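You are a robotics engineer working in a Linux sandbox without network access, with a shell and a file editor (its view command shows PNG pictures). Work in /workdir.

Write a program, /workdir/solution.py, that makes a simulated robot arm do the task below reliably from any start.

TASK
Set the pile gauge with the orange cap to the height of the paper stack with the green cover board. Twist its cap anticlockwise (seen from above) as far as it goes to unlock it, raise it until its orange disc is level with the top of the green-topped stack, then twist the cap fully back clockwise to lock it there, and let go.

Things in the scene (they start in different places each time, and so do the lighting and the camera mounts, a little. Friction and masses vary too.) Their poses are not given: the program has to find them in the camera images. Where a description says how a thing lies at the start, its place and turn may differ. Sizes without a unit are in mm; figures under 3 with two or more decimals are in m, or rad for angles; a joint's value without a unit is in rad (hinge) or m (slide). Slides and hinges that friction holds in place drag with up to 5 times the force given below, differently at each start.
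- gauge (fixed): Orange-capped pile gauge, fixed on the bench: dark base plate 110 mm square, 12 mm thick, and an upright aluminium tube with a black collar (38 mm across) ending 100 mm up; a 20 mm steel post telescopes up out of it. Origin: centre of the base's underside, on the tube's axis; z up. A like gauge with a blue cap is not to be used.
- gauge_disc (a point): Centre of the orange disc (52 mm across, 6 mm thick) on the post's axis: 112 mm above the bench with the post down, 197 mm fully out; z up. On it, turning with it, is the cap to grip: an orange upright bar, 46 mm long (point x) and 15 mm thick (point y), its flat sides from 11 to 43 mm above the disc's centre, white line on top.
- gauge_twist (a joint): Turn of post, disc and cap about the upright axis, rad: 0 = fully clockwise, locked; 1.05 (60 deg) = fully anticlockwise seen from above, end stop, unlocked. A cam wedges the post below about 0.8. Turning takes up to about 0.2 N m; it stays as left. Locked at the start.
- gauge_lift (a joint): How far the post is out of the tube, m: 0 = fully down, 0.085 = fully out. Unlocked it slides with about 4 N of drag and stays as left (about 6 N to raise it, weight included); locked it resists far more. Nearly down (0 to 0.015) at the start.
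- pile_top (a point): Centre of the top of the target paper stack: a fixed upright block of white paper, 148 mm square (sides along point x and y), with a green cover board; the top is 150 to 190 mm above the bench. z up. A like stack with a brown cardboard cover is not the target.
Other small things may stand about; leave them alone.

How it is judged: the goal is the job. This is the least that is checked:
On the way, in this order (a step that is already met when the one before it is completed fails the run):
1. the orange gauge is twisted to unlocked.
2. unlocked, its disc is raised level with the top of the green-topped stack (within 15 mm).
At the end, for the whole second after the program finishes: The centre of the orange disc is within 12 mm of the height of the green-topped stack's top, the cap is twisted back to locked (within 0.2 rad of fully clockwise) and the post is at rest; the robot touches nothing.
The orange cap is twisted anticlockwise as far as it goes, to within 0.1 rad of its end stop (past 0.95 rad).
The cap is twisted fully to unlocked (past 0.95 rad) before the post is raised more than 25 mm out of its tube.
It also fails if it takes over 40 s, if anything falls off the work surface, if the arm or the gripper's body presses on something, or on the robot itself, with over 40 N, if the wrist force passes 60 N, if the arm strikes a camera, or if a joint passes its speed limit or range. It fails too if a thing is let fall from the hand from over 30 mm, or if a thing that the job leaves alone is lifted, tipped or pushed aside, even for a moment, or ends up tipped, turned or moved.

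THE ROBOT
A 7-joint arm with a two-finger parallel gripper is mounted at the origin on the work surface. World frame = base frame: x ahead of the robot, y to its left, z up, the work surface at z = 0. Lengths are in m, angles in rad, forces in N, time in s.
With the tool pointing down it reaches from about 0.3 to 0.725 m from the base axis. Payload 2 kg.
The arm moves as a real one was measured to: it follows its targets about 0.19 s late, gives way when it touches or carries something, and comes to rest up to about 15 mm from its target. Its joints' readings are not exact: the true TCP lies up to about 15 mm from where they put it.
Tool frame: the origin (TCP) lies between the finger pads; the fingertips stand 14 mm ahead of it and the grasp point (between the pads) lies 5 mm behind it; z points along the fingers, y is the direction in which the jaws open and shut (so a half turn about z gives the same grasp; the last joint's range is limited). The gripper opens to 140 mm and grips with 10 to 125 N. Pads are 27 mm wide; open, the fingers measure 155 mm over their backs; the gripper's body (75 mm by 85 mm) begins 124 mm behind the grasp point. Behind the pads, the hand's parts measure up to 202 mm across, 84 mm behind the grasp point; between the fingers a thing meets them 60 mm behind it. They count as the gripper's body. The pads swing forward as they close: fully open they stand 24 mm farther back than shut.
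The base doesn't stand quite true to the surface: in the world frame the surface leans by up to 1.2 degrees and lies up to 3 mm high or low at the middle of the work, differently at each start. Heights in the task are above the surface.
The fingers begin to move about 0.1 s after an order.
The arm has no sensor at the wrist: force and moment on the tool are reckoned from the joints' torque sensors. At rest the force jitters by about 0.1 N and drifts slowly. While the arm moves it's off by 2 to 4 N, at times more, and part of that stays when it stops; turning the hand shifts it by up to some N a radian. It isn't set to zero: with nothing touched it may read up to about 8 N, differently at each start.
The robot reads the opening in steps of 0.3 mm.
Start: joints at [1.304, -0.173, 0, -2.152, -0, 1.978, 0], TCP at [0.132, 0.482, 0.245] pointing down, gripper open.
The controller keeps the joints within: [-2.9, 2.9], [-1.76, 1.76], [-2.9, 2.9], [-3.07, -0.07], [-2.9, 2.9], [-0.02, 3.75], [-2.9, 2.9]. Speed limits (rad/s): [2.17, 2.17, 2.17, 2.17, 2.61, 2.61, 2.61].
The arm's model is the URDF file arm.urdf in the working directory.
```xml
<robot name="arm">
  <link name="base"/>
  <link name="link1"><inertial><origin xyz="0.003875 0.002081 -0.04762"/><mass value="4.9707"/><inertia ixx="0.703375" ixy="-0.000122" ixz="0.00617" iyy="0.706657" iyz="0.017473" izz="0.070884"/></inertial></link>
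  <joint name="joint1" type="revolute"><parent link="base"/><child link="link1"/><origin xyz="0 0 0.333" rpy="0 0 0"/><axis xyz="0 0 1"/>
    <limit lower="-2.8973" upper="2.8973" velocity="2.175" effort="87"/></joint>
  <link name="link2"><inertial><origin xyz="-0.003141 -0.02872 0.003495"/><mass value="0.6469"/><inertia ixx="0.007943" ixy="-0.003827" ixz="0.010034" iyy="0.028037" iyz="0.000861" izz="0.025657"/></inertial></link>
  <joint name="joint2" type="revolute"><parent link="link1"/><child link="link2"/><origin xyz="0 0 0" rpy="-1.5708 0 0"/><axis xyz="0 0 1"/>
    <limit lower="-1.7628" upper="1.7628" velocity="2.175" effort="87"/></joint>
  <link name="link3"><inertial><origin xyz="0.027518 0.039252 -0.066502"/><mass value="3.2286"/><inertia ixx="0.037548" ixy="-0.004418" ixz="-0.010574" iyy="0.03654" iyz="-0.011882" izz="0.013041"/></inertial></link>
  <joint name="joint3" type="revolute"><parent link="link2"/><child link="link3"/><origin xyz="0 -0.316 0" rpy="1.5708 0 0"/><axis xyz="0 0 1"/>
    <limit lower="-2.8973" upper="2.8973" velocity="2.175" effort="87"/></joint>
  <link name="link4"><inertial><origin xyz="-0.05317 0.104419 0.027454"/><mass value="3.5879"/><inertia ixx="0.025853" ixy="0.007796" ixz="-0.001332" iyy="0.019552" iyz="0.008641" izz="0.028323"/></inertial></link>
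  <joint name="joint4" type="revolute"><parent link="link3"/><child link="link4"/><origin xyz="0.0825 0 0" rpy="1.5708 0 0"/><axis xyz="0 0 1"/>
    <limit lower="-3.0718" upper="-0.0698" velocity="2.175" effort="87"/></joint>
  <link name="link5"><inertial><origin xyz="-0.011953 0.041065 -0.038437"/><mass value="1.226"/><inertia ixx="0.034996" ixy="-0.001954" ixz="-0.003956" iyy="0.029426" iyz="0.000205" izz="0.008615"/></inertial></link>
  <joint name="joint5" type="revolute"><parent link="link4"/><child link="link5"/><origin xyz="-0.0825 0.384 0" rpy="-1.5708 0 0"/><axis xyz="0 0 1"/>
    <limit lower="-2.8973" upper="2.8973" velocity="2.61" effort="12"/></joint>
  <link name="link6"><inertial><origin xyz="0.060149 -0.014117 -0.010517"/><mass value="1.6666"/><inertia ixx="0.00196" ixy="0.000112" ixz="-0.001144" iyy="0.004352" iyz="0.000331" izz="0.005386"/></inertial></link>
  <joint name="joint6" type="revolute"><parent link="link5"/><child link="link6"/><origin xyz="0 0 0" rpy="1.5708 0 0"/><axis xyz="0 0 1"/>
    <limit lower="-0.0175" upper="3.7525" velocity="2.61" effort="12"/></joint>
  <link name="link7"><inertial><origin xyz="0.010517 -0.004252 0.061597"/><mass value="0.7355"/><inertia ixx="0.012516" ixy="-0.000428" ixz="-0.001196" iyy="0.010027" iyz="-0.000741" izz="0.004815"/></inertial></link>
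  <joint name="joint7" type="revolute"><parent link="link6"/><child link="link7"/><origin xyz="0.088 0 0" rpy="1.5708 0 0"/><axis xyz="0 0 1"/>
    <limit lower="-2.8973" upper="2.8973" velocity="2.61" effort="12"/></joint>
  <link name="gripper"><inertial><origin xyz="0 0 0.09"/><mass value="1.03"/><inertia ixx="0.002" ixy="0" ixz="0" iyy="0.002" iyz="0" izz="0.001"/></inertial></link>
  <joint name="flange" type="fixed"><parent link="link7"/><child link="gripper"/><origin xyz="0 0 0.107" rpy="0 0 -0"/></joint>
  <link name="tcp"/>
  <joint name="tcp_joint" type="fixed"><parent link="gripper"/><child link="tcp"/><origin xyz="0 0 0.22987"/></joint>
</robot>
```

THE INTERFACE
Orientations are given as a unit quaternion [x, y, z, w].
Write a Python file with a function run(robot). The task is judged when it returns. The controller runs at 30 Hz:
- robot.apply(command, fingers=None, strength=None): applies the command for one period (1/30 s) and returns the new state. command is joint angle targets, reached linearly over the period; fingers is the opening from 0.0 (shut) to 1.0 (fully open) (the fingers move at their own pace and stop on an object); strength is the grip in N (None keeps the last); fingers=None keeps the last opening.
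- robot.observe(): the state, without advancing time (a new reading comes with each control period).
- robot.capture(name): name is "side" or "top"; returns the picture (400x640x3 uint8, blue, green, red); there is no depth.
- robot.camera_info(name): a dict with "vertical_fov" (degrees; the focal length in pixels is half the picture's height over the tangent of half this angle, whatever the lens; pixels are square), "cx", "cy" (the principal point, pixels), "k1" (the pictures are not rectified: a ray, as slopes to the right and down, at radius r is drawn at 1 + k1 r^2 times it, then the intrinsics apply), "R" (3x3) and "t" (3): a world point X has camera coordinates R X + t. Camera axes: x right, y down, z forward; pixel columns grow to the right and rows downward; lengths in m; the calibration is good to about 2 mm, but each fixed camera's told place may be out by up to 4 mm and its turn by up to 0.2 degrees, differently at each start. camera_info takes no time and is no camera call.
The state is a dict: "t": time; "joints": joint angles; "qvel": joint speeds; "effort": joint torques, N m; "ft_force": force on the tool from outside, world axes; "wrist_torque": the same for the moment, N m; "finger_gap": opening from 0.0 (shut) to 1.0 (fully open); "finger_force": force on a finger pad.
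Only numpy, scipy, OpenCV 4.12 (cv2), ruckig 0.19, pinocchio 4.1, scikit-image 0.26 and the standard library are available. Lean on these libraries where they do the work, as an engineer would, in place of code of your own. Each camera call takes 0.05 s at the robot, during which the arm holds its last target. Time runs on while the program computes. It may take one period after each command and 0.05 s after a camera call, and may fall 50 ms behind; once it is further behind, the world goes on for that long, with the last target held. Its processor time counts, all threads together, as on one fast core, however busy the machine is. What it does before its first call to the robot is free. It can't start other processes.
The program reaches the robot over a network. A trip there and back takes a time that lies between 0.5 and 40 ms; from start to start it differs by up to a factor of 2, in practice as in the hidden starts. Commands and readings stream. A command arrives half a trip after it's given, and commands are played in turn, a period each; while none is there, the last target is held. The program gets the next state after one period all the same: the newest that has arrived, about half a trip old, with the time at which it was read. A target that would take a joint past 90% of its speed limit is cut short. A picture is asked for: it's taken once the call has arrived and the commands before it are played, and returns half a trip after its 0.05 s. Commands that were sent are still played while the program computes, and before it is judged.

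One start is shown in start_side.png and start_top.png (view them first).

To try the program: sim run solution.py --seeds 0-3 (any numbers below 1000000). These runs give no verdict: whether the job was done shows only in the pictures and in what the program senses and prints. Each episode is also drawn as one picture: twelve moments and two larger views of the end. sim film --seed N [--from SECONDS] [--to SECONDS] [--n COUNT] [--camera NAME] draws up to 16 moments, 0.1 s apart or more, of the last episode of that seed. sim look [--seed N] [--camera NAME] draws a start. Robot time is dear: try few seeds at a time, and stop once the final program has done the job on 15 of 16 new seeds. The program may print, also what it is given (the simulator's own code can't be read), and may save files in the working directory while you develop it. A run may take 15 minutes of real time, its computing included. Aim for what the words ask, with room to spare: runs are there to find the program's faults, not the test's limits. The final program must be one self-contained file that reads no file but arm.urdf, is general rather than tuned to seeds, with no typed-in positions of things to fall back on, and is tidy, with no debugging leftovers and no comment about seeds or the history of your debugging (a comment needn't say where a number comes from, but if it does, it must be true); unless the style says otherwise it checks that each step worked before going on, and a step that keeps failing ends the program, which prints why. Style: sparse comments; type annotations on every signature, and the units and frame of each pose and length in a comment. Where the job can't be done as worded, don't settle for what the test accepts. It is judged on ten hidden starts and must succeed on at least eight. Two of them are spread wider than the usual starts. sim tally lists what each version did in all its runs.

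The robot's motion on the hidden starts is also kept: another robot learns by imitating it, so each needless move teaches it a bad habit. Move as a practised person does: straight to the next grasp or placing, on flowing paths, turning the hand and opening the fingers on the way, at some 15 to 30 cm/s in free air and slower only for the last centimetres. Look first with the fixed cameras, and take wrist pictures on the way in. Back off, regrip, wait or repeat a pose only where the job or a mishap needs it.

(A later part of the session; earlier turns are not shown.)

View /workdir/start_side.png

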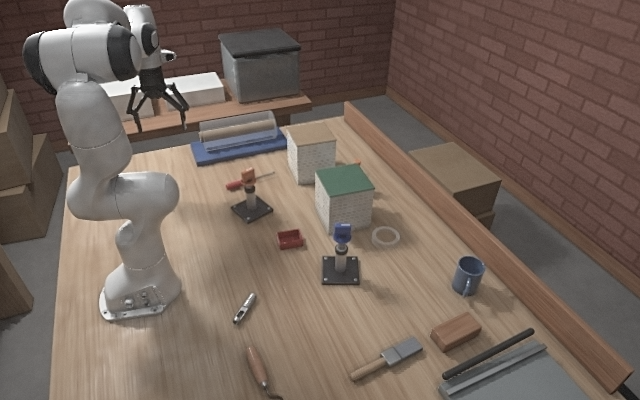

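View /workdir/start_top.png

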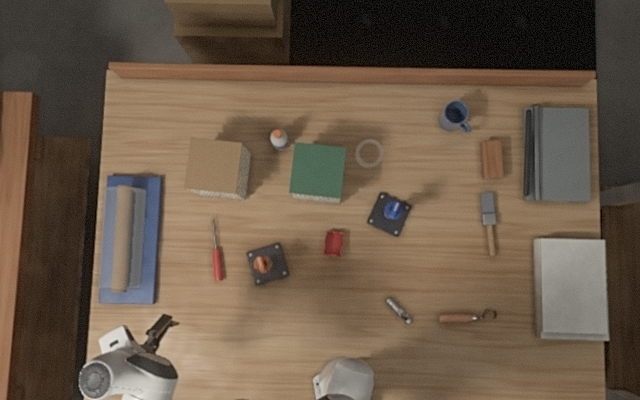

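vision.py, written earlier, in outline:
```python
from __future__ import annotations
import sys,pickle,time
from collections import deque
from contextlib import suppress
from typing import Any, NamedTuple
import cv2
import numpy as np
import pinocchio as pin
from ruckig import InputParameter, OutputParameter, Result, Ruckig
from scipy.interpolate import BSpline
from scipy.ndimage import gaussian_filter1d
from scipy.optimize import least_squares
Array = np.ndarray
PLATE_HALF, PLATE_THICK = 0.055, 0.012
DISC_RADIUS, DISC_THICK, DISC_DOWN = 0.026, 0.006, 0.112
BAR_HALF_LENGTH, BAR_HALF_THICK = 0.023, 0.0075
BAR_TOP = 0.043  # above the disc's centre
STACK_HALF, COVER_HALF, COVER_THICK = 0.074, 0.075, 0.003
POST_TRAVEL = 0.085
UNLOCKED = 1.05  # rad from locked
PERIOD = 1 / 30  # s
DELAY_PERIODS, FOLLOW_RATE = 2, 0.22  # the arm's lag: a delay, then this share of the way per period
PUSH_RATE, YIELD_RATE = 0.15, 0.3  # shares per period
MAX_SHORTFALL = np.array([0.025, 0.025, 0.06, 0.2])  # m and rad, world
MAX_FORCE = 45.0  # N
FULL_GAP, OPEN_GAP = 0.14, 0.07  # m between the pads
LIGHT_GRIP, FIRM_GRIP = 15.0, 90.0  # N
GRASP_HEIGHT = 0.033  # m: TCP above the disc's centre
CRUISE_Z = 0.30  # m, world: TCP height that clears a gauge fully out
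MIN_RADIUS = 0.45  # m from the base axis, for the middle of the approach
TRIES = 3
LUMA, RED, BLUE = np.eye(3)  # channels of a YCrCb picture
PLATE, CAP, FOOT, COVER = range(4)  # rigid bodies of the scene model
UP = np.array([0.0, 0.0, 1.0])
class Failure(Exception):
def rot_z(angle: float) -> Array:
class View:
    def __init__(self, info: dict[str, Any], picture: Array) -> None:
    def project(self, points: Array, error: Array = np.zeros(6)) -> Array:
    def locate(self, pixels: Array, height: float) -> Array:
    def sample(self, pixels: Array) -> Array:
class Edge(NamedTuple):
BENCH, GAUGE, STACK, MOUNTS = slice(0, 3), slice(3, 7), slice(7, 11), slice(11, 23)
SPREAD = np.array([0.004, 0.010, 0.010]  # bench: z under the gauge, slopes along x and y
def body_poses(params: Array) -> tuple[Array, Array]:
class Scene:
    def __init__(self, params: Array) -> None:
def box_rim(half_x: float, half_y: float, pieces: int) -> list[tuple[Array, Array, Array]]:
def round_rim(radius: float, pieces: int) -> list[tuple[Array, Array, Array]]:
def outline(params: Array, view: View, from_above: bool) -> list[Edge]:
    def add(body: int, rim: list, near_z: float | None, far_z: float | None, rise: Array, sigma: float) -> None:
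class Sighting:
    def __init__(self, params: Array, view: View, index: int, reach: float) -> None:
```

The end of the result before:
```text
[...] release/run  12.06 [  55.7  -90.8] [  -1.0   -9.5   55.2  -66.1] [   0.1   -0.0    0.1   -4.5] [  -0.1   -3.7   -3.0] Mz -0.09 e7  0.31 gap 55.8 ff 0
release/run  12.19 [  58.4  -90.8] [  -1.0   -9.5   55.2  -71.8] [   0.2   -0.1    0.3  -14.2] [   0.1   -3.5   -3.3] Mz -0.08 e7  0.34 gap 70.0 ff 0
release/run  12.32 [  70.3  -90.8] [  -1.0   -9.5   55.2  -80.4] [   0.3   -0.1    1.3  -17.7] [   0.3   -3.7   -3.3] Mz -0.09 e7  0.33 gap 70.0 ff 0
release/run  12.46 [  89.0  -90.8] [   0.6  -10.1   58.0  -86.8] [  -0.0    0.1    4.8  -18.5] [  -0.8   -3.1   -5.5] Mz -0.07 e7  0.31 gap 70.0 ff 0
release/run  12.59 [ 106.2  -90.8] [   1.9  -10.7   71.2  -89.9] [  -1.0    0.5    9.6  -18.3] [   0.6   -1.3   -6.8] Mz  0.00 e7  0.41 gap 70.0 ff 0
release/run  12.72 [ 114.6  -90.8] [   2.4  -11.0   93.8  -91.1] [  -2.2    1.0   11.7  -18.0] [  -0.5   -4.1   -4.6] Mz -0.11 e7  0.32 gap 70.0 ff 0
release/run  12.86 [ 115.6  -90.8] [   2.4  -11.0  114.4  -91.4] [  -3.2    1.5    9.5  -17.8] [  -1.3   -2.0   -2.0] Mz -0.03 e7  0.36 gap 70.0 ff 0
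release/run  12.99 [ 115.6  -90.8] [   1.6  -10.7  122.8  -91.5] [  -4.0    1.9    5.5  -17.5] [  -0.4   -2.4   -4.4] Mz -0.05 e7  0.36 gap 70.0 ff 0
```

View /workdir/pics/film_22_3.png

```bash
cd /workdir; cat > pp.py <<'E'
import pickle,glob,numpy as np,cv2,sys
import vision as V
n=int(sys.argv[1]);o=[]
for f in sorted(glob.glob('data/r*.pkl'))[-n:]:
    d=pickle.load(open(f,'rb'));sc=V.Scene(d['params']);p=d['params'].copy();p[6]=p[10]-.112;rots,org=V.body_poses(p)
    S=[x[2] for x in d['pics'] if x[1]=='side'];row=[]
    for s in (S[1],S[-1]):
        v=V.View(d['info']['side'],s);c=v.project(org[1]).astype(int)
        cr=lambda a:cv2.resize(a[c[1]-25:c[1]+15,c[0]-20:c[0]+20],None,fx=8,fy=8,interpolation=cv2.INTER_CUBIC)
        im=cr(s);r=cv2.cvtColor(cr(np.clip((v.image[...,1]-120)*6,0,255).astype(np.uint8)),8)
        for a in np.linspace(0,6.28,16):
            x=v.project(org[1]+[.026*np.cos(a),.026*np.sin(a),-.003],p[17:]);
            for k in(im,r):cv2.circle(k,tuple(((x-c+[20.5,25.5])*8).astype(int)),1,(0,255,0),-1)
        row+=[im,r]
    o.append(np.hstack(row))
cv2.imwrite('z.png',np.vstack(o))
E
python pp.py 3
```

View /workdir/z.png

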